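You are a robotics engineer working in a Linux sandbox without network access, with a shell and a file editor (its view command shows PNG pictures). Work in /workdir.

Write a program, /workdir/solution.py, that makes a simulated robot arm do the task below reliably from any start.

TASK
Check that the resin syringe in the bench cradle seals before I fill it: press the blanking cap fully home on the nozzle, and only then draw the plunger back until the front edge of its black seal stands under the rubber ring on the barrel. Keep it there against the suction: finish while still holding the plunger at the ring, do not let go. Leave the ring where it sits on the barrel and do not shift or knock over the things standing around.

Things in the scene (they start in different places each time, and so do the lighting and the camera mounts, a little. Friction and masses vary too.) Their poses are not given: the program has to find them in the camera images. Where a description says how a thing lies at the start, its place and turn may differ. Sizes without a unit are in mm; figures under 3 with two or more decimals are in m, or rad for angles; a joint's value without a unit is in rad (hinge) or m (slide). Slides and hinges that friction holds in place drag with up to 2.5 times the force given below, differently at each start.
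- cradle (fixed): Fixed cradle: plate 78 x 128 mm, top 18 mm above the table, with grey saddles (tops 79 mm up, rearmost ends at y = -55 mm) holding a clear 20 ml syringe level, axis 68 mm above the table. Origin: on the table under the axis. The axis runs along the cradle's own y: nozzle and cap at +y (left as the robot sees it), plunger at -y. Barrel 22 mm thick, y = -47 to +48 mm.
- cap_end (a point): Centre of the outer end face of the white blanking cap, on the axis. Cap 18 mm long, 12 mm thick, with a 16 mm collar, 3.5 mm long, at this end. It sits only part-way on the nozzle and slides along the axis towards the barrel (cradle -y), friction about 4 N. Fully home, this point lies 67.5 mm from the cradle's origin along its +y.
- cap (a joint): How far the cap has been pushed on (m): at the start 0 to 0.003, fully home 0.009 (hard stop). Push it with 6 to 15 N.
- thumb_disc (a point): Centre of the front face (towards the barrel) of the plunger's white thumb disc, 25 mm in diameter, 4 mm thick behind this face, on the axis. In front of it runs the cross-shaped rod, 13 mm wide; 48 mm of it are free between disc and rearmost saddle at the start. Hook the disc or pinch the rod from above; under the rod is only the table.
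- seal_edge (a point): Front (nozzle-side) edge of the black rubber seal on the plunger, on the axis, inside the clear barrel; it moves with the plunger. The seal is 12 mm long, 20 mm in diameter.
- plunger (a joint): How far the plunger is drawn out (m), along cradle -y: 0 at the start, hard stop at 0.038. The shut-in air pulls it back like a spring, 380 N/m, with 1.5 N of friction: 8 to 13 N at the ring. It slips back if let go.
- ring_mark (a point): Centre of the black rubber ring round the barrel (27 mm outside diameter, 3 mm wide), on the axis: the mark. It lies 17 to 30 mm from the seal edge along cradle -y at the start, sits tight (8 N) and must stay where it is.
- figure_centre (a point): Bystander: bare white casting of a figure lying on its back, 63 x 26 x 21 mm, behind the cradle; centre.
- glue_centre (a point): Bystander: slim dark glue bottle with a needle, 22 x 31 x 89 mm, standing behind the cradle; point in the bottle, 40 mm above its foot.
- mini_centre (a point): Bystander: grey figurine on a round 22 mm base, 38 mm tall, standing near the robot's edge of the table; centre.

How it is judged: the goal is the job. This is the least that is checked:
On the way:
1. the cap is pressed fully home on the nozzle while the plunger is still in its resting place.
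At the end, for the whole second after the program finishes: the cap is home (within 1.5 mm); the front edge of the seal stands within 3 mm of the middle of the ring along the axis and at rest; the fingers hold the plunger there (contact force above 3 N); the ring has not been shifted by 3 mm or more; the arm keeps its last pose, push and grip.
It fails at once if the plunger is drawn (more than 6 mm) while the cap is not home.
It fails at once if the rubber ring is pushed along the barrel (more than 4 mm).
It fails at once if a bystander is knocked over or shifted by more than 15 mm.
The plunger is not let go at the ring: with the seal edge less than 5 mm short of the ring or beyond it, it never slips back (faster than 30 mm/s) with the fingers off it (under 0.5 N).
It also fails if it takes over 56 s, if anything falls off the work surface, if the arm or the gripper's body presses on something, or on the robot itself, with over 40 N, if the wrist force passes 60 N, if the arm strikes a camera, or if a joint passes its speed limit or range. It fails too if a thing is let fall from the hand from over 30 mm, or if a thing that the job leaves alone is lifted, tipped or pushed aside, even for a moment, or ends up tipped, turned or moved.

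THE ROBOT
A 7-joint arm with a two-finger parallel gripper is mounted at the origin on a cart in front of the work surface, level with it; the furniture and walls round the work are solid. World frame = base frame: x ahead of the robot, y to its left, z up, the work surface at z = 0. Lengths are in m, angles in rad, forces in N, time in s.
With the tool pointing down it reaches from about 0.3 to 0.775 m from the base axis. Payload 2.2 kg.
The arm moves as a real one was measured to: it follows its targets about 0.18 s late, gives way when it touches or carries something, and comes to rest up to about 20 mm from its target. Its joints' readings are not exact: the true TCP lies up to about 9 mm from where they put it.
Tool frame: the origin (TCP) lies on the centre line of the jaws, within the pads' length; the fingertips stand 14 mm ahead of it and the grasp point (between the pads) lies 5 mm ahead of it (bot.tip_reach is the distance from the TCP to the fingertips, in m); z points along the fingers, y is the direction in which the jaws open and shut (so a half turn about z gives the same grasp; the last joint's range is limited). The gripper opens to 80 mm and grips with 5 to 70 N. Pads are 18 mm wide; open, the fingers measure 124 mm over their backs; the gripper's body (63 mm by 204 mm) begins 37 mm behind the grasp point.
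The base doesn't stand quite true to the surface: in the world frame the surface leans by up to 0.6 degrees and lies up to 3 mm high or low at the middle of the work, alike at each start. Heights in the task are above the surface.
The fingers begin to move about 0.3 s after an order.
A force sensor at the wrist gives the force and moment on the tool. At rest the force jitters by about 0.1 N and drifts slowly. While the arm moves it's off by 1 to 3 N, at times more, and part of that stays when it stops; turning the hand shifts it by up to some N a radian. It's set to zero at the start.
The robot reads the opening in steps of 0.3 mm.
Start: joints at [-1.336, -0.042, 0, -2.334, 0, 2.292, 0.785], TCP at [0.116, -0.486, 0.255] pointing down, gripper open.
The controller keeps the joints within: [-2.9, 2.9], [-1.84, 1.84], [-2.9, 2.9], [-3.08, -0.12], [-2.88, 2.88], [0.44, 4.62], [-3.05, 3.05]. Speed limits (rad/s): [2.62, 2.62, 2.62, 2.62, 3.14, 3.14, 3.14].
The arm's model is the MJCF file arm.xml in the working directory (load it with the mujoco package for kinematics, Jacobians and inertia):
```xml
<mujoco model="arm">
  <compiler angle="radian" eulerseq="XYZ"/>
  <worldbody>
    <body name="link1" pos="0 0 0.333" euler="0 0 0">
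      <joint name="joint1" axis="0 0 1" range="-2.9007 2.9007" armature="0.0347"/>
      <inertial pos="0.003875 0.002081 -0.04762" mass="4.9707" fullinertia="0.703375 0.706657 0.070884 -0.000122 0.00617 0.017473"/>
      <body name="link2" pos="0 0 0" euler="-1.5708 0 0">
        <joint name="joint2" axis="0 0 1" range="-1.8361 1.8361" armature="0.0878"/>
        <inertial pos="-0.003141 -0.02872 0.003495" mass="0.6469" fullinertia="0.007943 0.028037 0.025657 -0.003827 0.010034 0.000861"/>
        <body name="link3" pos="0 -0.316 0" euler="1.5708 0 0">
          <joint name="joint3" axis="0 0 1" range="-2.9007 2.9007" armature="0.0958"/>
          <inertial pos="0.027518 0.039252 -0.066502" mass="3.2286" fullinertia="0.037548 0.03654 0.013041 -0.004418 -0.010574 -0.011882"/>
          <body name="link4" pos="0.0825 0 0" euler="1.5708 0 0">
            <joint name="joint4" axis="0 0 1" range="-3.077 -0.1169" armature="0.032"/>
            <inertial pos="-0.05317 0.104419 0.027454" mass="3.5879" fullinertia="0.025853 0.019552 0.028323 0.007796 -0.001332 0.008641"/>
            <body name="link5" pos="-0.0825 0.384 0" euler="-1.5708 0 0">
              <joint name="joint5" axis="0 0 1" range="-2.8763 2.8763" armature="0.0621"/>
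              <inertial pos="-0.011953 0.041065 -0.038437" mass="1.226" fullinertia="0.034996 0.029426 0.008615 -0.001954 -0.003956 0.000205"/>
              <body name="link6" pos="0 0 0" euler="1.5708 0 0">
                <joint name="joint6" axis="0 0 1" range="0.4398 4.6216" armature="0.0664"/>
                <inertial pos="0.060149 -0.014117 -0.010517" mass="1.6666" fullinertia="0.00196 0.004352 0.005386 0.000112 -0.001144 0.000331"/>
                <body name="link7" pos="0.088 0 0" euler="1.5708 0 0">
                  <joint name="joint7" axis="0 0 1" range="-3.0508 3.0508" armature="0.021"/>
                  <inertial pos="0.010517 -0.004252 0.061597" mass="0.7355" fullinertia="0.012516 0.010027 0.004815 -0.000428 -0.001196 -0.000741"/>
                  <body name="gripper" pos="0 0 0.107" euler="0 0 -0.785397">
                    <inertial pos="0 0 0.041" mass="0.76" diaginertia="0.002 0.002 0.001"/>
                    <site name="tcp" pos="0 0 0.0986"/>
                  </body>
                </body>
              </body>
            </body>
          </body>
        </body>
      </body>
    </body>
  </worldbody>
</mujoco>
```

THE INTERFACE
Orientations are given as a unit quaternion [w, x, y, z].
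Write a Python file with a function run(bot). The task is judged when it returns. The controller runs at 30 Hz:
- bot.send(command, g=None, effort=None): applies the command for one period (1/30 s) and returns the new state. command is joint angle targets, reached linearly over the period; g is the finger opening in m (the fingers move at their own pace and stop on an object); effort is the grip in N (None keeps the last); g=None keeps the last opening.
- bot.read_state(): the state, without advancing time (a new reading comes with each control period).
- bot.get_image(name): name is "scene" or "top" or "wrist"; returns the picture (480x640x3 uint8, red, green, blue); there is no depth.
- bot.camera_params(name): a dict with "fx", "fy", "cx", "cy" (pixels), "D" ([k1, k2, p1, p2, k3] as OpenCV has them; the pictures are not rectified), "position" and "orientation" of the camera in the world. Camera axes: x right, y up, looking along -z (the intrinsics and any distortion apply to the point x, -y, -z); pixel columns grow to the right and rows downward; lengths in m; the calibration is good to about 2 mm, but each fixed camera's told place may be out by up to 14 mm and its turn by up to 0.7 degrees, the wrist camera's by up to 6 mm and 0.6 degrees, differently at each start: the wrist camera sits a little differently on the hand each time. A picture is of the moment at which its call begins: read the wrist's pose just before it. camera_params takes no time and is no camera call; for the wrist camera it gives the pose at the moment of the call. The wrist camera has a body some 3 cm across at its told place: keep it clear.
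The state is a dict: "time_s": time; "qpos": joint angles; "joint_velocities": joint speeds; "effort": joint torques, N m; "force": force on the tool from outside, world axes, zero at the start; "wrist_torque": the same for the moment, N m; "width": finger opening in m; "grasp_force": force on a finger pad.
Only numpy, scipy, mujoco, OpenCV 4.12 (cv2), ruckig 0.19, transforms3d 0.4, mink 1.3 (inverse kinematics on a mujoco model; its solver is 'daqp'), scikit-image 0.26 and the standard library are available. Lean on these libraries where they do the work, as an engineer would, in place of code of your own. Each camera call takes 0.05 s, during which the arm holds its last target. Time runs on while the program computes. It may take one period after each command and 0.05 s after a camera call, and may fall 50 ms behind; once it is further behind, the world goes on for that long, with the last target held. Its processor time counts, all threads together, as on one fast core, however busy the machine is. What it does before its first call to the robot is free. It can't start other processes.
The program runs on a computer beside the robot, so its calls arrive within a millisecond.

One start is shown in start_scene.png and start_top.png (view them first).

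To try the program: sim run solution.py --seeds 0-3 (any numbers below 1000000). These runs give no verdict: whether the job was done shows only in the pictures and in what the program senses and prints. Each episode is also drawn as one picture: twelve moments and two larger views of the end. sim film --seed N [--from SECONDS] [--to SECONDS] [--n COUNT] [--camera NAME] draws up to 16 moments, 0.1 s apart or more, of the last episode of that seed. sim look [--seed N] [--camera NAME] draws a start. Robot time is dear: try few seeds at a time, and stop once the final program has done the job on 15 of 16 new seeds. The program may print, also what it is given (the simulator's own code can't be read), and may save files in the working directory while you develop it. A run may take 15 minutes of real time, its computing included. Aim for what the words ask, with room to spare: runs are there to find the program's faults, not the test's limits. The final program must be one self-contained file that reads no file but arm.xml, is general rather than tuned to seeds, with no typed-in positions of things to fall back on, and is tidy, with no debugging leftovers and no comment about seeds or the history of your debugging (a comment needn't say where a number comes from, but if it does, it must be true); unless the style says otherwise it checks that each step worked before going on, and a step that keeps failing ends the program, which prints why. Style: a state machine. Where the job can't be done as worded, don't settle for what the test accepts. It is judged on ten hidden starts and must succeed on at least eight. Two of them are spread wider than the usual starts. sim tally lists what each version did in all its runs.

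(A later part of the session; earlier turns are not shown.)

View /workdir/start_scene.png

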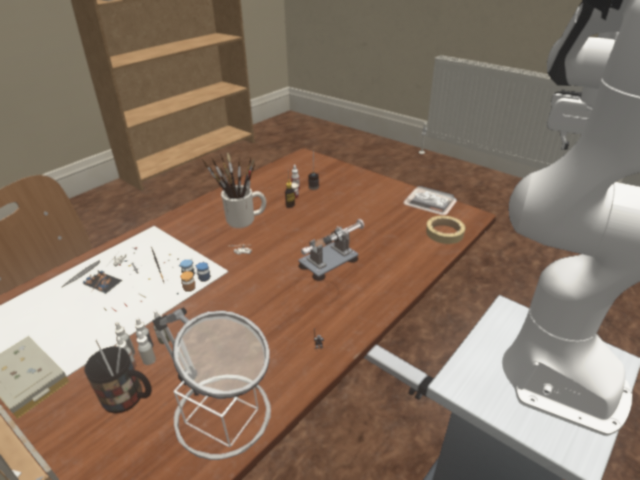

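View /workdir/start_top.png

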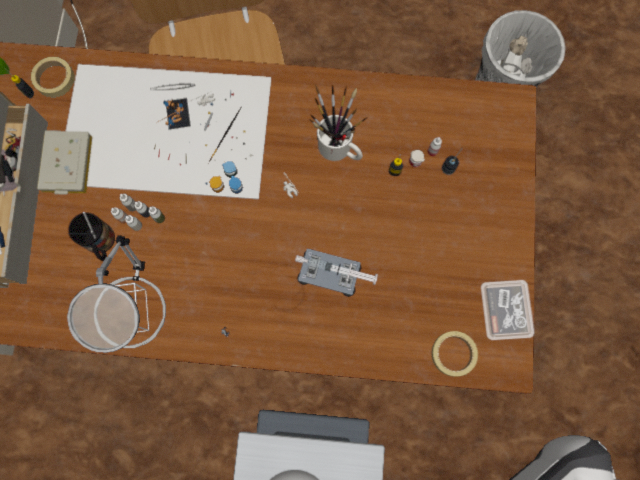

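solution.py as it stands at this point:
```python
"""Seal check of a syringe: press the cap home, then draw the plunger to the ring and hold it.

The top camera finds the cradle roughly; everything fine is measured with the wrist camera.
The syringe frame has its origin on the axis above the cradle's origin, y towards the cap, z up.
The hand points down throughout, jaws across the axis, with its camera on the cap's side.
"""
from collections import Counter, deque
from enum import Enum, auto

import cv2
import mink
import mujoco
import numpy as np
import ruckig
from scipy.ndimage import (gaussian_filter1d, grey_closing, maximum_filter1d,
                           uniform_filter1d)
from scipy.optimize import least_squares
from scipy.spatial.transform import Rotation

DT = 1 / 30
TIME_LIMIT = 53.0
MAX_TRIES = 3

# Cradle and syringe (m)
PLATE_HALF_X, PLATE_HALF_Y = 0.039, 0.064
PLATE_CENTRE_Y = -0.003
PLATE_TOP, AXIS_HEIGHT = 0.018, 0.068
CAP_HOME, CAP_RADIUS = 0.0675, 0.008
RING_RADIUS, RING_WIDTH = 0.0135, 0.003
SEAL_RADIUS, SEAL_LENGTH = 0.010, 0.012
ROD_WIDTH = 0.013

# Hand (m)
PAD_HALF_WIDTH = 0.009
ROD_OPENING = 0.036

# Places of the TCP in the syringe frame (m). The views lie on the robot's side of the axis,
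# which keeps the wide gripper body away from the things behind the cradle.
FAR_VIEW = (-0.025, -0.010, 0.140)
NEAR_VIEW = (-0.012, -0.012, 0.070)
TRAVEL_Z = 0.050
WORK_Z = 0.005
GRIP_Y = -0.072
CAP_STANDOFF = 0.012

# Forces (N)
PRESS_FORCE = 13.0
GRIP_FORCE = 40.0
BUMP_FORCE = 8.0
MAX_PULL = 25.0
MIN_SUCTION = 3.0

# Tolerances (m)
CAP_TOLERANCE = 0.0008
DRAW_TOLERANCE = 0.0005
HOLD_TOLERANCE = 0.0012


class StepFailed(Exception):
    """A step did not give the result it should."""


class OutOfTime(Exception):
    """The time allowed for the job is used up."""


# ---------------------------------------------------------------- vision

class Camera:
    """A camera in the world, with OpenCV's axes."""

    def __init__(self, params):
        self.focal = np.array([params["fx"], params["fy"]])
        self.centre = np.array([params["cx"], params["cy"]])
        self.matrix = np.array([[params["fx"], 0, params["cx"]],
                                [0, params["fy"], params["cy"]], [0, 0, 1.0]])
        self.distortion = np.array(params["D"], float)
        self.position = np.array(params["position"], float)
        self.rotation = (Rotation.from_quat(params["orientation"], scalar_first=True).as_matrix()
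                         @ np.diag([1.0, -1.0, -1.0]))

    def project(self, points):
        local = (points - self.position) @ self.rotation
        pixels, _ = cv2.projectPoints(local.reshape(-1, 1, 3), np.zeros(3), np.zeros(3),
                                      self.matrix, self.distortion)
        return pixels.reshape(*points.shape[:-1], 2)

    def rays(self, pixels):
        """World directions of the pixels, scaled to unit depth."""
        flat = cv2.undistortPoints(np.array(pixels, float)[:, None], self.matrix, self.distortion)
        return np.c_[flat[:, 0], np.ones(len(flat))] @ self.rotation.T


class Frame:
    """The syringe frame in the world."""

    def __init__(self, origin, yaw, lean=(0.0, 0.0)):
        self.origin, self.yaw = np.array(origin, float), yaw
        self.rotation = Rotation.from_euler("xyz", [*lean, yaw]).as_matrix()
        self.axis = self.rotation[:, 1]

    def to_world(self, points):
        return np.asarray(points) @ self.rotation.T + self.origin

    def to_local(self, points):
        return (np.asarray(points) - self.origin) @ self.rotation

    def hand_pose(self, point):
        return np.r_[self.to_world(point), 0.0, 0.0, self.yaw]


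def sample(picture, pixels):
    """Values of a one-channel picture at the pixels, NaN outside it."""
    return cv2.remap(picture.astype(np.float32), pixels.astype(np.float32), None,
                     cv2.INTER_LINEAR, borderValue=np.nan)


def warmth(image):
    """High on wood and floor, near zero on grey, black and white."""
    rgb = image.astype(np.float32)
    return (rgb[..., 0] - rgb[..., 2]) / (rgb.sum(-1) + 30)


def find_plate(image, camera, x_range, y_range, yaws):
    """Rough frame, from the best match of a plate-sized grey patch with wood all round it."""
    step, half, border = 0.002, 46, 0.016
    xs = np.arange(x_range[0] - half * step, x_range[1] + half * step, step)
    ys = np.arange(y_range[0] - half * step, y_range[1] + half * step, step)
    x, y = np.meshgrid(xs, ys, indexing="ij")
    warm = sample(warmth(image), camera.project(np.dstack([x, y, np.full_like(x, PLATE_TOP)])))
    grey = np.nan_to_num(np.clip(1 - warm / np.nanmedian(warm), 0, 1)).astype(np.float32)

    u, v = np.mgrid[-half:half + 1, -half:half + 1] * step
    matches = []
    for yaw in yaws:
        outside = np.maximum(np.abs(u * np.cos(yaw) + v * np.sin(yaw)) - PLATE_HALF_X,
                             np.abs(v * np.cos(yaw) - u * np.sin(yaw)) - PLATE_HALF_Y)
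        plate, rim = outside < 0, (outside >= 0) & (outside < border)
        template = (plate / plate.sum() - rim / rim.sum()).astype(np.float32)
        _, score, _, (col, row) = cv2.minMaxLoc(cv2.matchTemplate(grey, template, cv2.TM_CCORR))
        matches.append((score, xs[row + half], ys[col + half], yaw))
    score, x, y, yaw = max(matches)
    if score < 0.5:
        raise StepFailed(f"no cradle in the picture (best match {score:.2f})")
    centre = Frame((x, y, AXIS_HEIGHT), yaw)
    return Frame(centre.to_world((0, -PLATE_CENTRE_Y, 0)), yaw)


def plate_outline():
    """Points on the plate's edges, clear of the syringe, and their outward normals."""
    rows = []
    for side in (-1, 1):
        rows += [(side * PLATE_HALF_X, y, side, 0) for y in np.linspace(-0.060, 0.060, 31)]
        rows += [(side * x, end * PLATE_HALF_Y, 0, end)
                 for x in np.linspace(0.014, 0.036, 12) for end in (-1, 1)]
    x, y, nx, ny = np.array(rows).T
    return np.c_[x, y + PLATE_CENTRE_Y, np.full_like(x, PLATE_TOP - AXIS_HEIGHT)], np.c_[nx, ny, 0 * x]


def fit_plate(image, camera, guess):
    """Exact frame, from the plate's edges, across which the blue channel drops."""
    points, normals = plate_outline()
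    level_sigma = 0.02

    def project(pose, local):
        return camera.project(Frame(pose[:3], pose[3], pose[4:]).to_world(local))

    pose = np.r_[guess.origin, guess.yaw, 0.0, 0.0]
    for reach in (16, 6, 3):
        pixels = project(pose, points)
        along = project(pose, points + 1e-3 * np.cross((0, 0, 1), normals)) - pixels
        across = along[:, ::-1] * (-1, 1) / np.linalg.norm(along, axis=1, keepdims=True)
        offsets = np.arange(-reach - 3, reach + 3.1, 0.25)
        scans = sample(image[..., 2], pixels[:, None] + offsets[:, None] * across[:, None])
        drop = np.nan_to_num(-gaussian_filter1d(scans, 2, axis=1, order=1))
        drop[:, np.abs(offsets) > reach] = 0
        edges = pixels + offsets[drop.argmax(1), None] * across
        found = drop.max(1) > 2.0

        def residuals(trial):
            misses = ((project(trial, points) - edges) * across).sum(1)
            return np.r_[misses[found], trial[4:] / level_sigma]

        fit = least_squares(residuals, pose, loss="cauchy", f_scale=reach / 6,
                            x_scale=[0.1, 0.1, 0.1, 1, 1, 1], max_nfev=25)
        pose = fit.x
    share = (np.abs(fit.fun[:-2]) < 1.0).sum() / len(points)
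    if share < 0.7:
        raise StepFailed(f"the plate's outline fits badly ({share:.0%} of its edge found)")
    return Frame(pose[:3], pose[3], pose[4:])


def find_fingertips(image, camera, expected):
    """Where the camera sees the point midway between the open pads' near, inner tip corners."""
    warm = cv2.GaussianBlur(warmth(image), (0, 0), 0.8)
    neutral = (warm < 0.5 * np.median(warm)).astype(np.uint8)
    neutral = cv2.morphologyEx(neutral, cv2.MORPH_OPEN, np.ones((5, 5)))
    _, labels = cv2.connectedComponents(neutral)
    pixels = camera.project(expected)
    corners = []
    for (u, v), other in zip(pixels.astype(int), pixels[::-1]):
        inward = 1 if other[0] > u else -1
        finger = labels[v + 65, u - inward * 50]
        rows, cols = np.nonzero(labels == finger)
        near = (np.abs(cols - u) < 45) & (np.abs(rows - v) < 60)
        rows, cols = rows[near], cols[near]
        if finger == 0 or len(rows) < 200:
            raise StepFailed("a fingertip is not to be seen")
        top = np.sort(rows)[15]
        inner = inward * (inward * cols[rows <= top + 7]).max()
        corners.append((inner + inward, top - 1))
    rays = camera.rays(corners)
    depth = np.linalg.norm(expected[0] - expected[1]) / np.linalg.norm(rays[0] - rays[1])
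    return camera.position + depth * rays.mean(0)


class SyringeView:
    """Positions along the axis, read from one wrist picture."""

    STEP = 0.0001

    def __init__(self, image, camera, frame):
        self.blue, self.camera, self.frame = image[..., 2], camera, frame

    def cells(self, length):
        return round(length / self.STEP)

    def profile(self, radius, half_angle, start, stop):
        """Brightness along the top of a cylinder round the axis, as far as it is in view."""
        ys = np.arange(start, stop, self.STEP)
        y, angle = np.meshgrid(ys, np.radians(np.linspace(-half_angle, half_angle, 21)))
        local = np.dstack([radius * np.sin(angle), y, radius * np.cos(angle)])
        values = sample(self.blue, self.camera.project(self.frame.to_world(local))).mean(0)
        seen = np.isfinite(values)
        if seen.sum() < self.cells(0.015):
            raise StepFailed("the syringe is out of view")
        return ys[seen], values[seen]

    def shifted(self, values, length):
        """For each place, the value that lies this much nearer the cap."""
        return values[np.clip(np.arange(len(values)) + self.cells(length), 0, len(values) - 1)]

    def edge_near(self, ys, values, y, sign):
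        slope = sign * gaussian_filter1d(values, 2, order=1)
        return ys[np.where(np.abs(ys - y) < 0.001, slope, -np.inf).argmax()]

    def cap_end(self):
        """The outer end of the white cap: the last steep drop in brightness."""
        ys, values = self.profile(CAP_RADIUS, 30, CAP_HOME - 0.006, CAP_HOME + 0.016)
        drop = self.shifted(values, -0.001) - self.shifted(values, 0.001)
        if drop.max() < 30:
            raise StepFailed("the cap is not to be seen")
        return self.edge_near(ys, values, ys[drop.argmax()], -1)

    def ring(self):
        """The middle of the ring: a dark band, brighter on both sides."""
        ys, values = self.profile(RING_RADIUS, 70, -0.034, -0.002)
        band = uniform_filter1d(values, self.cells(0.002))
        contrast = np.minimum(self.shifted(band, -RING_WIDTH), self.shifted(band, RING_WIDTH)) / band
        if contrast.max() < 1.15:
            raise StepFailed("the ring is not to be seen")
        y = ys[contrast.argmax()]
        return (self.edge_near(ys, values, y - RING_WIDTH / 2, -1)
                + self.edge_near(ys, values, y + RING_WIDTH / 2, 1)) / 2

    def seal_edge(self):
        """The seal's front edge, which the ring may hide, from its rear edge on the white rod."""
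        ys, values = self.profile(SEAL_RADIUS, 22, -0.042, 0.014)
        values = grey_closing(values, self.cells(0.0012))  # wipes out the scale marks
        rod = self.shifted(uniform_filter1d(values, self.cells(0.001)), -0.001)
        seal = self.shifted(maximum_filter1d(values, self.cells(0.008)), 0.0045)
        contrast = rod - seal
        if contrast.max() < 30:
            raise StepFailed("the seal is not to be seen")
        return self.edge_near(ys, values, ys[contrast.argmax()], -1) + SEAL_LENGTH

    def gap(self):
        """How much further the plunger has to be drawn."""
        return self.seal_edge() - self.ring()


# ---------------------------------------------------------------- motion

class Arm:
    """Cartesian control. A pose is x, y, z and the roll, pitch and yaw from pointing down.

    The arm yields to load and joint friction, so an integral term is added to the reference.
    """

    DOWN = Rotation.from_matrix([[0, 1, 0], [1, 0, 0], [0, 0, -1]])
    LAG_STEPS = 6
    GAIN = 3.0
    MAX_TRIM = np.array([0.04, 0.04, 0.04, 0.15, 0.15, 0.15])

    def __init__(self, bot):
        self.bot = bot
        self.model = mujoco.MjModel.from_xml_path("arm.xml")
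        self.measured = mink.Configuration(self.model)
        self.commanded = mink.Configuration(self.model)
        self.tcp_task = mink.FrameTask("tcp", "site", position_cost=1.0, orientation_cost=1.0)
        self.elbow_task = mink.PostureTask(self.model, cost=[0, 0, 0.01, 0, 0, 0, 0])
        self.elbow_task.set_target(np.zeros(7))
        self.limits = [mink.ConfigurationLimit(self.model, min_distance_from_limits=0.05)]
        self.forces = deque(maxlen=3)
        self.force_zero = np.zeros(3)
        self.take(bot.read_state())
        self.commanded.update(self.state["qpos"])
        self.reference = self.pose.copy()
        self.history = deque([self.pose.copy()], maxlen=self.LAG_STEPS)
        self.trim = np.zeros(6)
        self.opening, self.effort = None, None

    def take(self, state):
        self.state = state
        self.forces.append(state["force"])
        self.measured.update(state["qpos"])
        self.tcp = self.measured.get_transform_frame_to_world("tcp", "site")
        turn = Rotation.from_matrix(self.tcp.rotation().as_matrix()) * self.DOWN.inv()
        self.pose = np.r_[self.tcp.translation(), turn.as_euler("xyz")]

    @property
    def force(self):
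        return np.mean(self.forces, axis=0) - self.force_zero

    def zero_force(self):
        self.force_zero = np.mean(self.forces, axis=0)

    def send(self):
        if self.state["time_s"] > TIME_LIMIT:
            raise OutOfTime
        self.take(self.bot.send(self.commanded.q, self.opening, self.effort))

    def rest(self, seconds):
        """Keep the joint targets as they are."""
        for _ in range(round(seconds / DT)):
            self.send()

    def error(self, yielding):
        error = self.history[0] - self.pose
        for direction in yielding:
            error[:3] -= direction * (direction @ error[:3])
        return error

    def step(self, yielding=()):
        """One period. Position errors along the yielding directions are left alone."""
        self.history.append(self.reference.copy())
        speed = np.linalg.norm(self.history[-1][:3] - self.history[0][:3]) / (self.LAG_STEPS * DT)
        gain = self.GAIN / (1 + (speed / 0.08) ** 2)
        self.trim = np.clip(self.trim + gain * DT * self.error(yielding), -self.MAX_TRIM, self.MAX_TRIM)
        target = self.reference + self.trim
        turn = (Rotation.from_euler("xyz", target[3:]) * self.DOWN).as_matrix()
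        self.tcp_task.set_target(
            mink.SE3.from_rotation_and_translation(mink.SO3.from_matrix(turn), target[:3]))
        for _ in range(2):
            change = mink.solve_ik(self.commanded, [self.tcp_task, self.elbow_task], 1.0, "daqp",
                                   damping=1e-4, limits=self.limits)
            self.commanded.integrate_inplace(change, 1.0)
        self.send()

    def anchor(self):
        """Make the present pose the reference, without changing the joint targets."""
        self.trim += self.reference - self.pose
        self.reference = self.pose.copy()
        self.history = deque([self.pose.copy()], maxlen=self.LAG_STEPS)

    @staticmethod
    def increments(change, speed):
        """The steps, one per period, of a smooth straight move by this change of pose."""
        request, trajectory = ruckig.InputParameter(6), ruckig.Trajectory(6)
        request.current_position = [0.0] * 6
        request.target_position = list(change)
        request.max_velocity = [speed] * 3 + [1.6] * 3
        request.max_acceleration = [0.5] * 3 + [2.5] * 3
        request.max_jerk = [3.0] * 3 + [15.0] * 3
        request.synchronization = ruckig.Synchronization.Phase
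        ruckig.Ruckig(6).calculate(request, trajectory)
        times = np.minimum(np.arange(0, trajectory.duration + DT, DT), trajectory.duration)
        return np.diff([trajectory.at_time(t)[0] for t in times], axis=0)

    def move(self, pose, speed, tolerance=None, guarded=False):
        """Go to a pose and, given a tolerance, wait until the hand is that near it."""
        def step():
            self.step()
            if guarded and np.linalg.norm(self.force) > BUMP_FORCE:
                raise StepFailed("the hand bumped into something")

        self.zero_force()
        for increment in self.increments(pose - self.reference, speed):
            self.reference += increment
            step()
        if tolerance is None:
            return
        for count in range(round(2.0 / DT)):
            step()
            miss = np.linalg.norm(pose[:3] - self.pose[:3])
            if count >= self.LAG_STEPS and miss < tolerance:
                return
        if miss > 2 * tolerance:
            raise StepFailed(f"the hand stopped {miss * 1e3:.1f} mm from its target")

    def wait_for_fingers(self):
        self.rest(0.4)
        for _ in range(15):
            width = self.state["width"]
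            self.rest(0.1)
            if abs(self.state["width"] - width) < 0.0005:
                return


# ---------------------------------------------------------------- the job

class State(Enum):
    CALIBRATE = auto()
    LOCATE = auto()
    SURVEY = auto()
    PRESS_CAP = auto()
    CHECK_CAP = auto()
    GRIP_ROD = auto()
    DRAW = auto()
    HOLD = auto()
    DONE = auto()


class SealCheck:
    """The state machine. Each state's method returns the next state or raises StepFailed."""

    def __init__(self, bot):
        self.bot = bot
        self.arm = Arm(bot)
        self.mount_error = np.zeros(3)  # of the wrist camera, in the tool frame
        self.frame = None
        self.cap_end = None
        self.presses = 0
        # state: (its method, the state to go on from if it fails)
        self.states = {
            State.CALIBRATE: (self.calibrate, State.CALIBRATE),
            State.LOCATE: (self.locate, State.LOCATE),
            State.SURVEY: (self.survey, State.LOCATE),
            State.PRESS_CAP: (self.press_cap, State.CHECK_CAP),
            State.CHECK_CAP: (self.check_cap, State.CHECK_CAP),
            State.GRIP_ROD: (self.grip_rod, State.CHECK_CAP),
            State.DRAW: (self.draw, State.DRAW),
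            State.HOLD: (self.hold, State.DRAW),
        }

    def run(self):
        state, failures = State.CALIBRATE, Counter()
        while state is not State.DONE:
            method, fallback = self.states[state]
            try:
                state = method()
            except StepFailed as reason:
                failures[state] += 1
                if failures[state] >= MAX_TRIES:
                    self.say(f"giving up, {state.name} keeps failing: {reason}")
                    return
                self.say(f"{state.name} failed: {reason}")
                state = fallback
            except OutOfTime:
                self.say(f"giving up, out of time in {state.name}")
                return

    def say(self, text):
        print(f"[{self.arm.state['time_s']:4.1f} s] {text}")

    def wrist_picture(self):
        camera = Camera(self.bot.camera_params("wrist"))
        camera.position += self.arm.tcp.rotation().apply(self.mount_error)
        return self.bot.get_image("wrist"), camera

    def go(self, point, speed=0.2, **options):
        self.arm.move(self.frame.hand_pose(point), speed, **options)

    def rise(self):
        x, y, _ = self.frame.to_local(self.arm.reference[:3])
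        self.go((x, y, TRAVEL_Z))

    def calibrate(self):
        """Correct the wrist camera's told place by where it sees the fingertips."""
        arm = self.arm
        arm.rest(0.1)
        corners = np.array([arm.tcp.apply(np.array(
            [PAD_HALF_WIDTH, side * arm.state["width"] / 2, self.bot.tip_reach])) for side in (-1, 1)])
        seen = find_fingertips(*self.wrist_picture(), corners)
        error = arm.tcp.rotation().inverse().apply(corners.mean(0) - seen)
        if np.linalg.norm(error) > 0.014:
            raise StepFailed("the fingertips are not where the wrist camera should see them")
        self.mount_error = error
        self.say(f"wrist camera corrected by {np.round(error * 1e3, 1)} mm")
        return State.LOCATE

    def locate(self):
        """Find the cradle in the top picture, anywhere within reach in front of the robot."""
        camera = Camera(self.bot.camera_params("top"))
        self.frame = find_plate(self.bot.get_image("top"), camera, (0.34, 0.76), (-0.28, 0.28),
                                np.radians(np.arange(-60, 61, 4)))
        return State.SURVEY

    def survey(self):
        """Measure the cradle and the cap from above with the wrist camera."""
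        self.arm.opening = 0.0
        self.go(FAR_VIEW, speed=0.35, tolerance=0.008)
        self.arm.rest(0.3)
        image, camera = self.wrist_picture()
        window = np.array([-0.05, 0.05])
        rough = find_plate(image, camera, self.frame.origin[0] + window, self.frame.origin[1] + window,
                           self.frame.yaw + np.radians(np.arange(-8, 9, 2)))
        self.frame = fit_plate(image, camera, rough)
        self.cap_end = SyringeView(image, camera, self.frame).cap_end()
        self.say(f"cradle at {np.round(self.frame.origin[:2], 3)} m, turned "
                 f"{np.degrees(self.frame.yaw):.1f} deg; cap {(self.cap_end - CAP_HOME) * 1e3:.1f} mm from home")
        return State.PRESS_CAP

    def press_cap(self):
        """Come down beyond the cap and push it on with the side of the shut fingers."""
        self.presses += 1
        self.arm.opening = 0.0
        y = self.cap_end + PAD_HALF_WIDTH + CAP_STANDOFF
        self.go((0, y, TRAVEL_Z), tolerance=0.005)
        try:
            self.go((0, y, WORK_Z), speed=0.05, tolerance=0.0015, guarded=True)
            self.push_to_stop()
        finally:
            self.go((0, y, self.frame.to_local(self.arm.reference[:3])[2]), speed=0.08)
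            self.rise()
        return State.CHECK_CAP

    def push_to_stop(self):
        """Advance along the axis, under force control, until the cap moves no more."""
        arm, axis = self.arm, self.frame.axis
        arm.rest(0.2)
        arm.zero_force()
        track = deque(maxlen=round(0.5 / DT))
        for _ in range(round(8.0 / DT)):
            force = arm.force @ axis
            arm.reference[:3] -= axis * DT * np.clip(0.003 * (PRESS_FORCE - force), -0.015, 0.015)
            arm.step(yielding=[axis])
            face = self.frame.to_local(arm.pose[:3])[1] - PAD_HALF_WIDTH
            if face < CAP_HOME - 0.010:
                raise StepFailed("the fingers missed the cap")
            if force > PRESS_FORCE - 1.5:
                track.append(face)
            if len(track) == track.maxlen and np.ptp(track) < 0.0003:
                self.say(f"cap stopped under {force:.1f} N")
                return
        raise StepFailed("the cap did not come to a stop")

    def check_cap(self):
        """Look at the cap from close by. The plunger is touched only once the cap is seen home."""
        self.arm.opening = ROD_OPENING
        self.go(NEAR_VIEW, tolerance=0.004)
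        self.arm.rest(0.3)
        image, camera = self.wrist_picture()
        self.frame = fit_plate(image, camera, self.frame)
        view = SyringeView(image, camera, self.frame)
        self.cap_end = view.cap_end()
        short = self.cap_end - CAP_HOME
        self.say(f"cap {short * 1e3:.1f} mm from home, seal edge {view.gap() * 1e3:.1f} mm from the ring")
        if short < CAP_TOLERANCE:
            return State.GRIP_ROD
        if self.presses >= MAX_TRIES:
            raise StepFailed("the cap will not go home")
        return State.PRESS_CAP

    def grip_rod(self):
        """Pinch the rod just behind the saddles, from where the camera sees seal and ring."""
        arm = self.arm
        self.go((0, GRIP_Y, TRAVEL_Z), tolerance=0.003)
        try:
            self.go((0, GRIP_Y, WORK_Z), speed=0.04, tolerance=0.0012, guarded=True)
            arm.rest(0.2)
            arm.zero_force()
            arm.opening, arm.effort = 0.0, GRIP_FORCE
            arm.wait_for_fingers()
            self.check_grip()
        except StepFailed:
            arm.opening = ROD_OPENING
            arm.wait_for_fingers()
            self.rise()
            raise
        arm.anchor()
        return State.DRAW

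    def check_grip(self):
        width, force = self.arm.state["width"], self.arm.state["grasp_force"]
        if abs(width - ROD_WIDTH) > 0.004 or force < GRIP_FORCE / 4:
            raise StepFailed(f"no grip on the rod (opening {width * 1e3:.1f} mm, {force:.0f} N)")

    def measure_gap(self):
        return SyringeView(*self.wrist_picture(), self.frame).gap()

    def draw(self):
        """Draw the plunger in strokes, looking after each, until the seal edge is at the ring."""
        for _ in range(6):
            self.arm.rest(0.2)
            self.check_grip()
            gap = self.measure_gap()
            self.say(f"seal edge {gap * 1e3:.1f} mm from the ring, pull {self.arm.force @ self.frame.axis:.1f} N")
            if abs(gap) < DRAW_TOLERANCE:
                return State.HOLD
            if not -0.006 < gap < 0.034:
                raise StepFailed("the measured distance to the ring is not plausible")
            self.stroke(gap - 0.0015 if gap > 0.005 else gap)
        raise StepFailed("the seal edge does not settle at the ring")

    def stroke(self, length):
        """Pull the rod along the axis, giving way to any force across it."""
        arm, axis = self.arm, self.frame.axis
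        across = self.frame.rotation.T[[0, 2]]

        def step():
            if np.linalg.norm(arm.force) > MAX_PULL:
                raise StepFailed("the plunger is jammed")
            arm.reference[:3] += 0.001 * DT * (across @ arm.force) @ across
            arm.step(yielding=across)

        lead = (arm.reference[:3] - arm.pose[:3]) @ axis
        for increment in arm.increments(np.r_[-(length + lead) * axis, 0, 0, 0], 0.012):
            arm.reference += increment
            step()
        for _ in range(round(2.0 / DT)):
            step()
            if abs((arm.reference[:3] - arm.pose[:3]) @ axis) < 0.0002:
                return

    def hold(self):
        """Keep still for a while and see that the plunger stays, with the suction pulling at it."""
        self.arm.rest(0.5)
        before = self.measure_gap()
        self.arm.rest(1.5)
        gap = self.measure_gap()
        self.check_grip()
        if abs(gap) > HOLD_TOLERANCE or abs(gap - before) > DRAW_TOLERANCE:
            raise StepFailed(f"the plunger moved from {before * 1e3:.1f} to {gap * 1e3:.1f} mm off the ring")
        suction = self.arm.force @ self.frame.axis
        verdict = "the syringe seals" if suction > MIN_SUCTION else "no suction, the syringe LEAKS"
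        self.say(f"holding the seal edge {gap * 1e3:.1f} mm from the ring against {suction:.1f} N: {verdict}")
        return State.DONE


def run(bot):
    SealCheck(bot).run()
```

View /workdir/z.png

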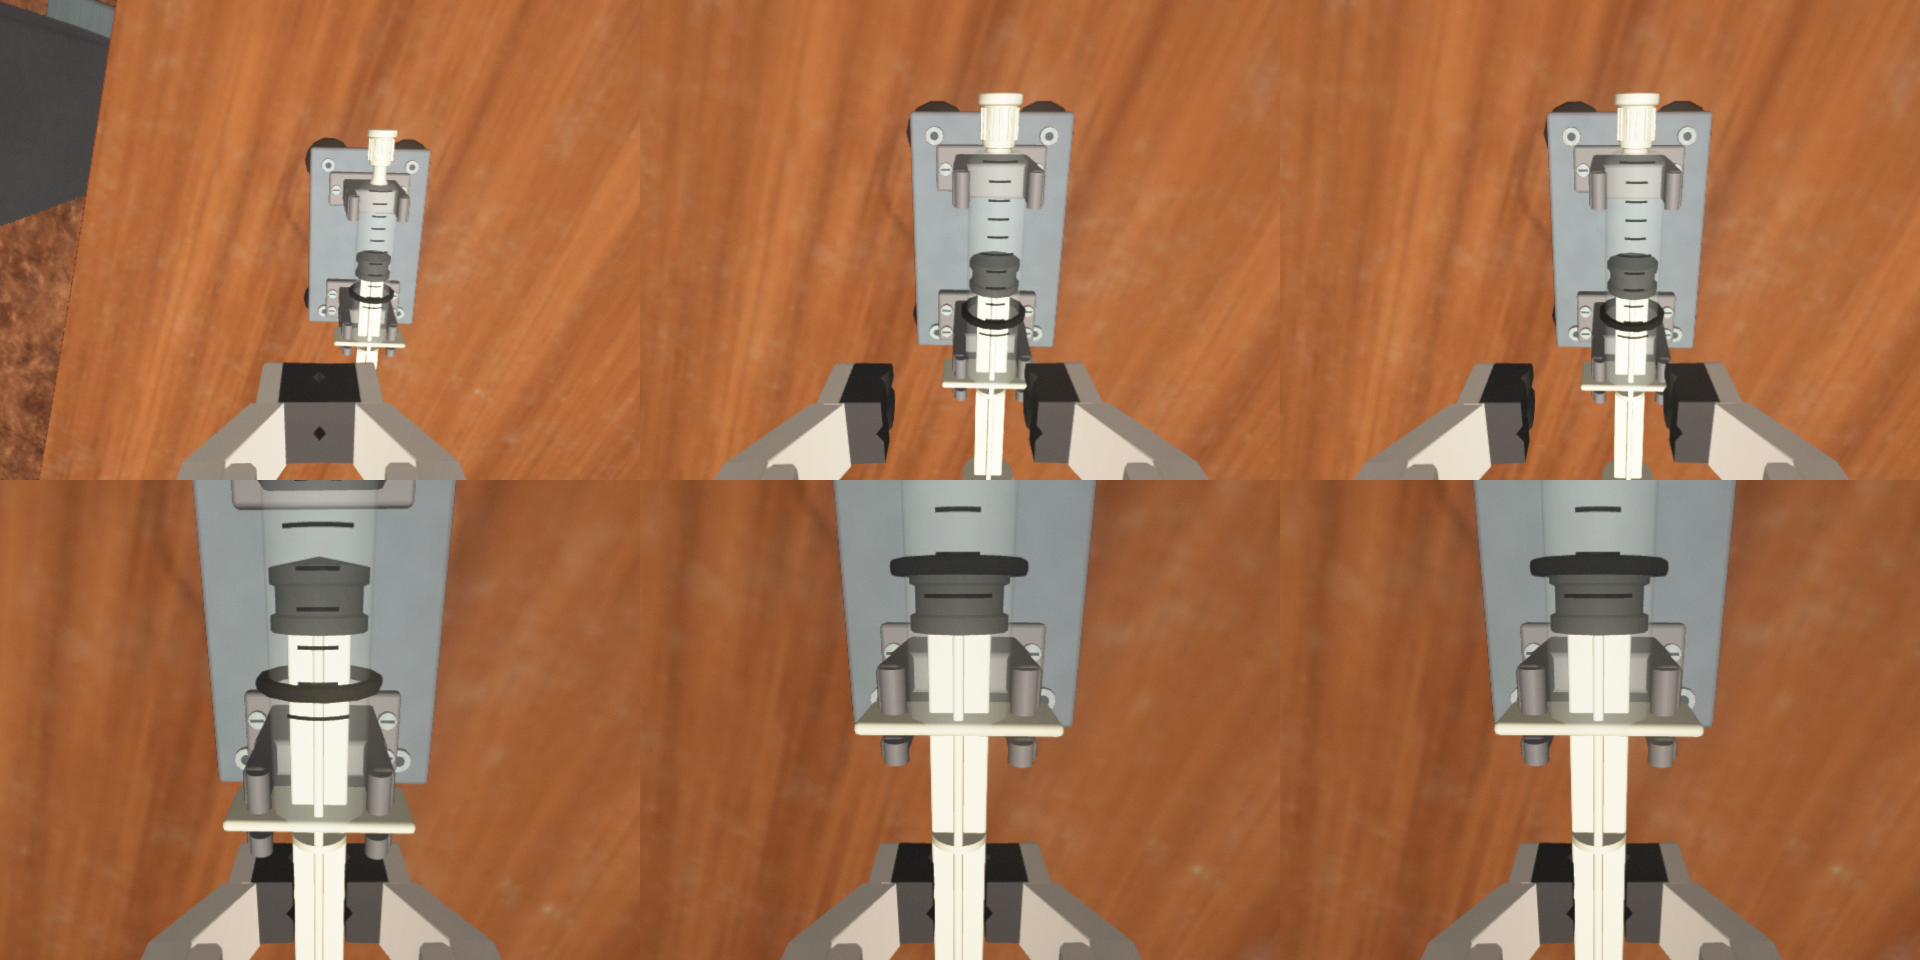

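```bash
cd /workdir; python - <<'E'
s=open('solution.py').read()
def r(a,b):
    global s
    assert s.count(a)==1,a
    s=s.replace(a,b)
r("PAD_HALF_WIDTH = 0.009\n","PAD_HALF_WIDTH = 0.009\nTIP_HALF_WIDTH = 0.007  # at the very tip, as the wrist camera sees it\n")
r("[PAD_HALF_WIDTH, side","[TIP_HALF_WIDTH, side")
r("WORK_Z = 0.005\nGRIP_Y = -0.072","WORK_Z = 0.004\nGRIP_Y = -0.070")
r("so an integral term is added to the reference.","so a PI term is added to the reference.")
r("    GAIN = 3.0\n","    P_GAIN, I_GAIN = 0.7, 3.5\n")
r("""        gain = self.GAIN / (1 + (speed / 0.08) ** 2)
        self.trim = np.clip(self.trim + gain * DT * self.error(yielding), -self.MAX_TRIM, self.MAX_TRIM)
        target = self.reference + self.trim
        turn = (Rotation.from_euler("xyz", target[3:]) * self.DOWN).as_matrix()
""","""        error = self.error(yielding) / (1 + (speed / 0.08) ** 2)  # fast moves go uncorrected
        self.trim = np.clip(self.trim + self.I_GAIN * DT * error, -self.MAX_TRIM, self.MAX_TRIM)
        self.target = self.reference + self.trim + self.P_GAIN * error
        turn = (Rotation.from_euler("xyz", self.target[3:]) * self.DOWN).as_matrix()
""")
r("from_matrix(turn), target[:3]","from_matrix(turn), self.target[:3]")
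r("        self.trim = np.zeros(6)\n","        self.target = self.pose.copy()\n        self.trim = np.zeros(6)\n")
r("self.trim += self.reference - self.pose","self.trim = self.target - self.pose")
r("tolerance=None, guarded=False):","tolerance=None, guarded=False, yielding=()):")
r("            self.step()\n","            self.step(yielding)\n")
r("""            self.go((0, y, self.frame.to_local(self.arm.reference[:3])[2]), speed=0.08)
""","""            z = self.frame.to_local(self.arm.reference[:3])[2]
            self.go((0, y, z), speed=0.08, yielding=[self.frame.axis])
            self.arm.rest(0.2)
""")
r("speed=0.05, tolerance=0.0015","speed=0.04, tolerance=0.0025")
r("speed=0.04, tolerance=0.0012","speed=0.04, tolerance=0.0025")
r("self.go((0, GRIP_Y, TRAVEL_Z), tolerance=0.003)","self.go((0, GRIP_Y, TRAVEL_Z), tolerance=0.004)")
r("self.go(NEAR_VIEW, tolerance=0.004)","self.go(NEAR_VIEW, tolerance=0.005)")
r("""        self.mount_error = np.zeros(3)  #""","""        self.home = self.arm.pose.copy()
        self.mount_error = np.zeros(3)  #""")
r("""        camera = Camera(self.bot.camera_params("top"))
""","""        if self.frame is not None:  # the arm is in the top camera's way
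            self.arm.move(self.home, 0.35, tolerance=0.02)
        camera = Camera(self.bot.camera_params("top"))
""")
r("< 0.0002:","< 0.0003:")
open('solution.py','w').write(s)
E
cat solution.py wrap.py > r.py; sim run r.py --seeds 10,14 || sim run r.py --seeds 14
```

```text
seed 10: ran (29.11 s, 0.09 s of it while the program computed)
  peaks (forces smoothed over 0.04 s; joint_speed as a share of its limit): {'wrist_N': 12.21, 'joint_speed': 0.35}
  printed:
    [ 0.1 s] wrist camera corrected by [ 4.4  3.5 -3.8] mm
    [ 3.3 s] cradle at [ 0.682 -0.073] m, turned -15.7 deg; cap 7.6 mm from home
    [11.5 s] cap stopped under 12.0 N
    [15.2 s] cap -0.2 mm from home, seal edge 18.2 mm from the ring
    [20.6 s] seal edge 18.6 mm from the ring, pull 0.3 N
    [23.7 s] seal edge 2.3 mm from the ring, pull 7.7 N
    [24.6 s] seal edge 0.3 mm from the ring, pull 8.2 N
    [26.7 s] holding the seal edge 0.3 mm from the ring against 8.2 N: the syringe seals
    1s later gap 0.3499999999998955
    d/e_6837f7.pkl
seed 14: ran (30.37 s, 0.08 s of it while the program computed)
  peaks (forces smoothed over 0.04 s; joint_speed as a share of its limit): {'wrist_N': 13.11, 'joint_speed': 0.34}
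  printed:
    [ 0.1 s] wrist camera corrected by [ 3.6 -1.7  0.3] mm
    [ 3.6 s] cradle at [0.678 0.007] m, turned 12.7 deg; cap 7.3 mm from home
    [11.4 s] cap stopped under 12.1 N
    [15.1 s] cap -0.1 mm from home, seal edge 23.6 mm from the ring
    [19.7 s] seal edge 23.3 mm from the ring, pull 0.5 N
    [23.8 s] seal edge 2.6 mm from the ring, pull 9.7 N
    [25.8 s] seal edge 0.2 mm from the ring, pull 10.6 N
    [27.9 s] holding the seal edge 0.2 mm from the ring against 10.6 N: the syringe seals
    1s later gap 0.24999999999989267
    d/e_a4c077.pkl
seed 10 drawn, picture: /workdir/pics/film_6_10.png
seed 14 drawn, picture: /workdir/pics/film_6_14.png
2 run
```

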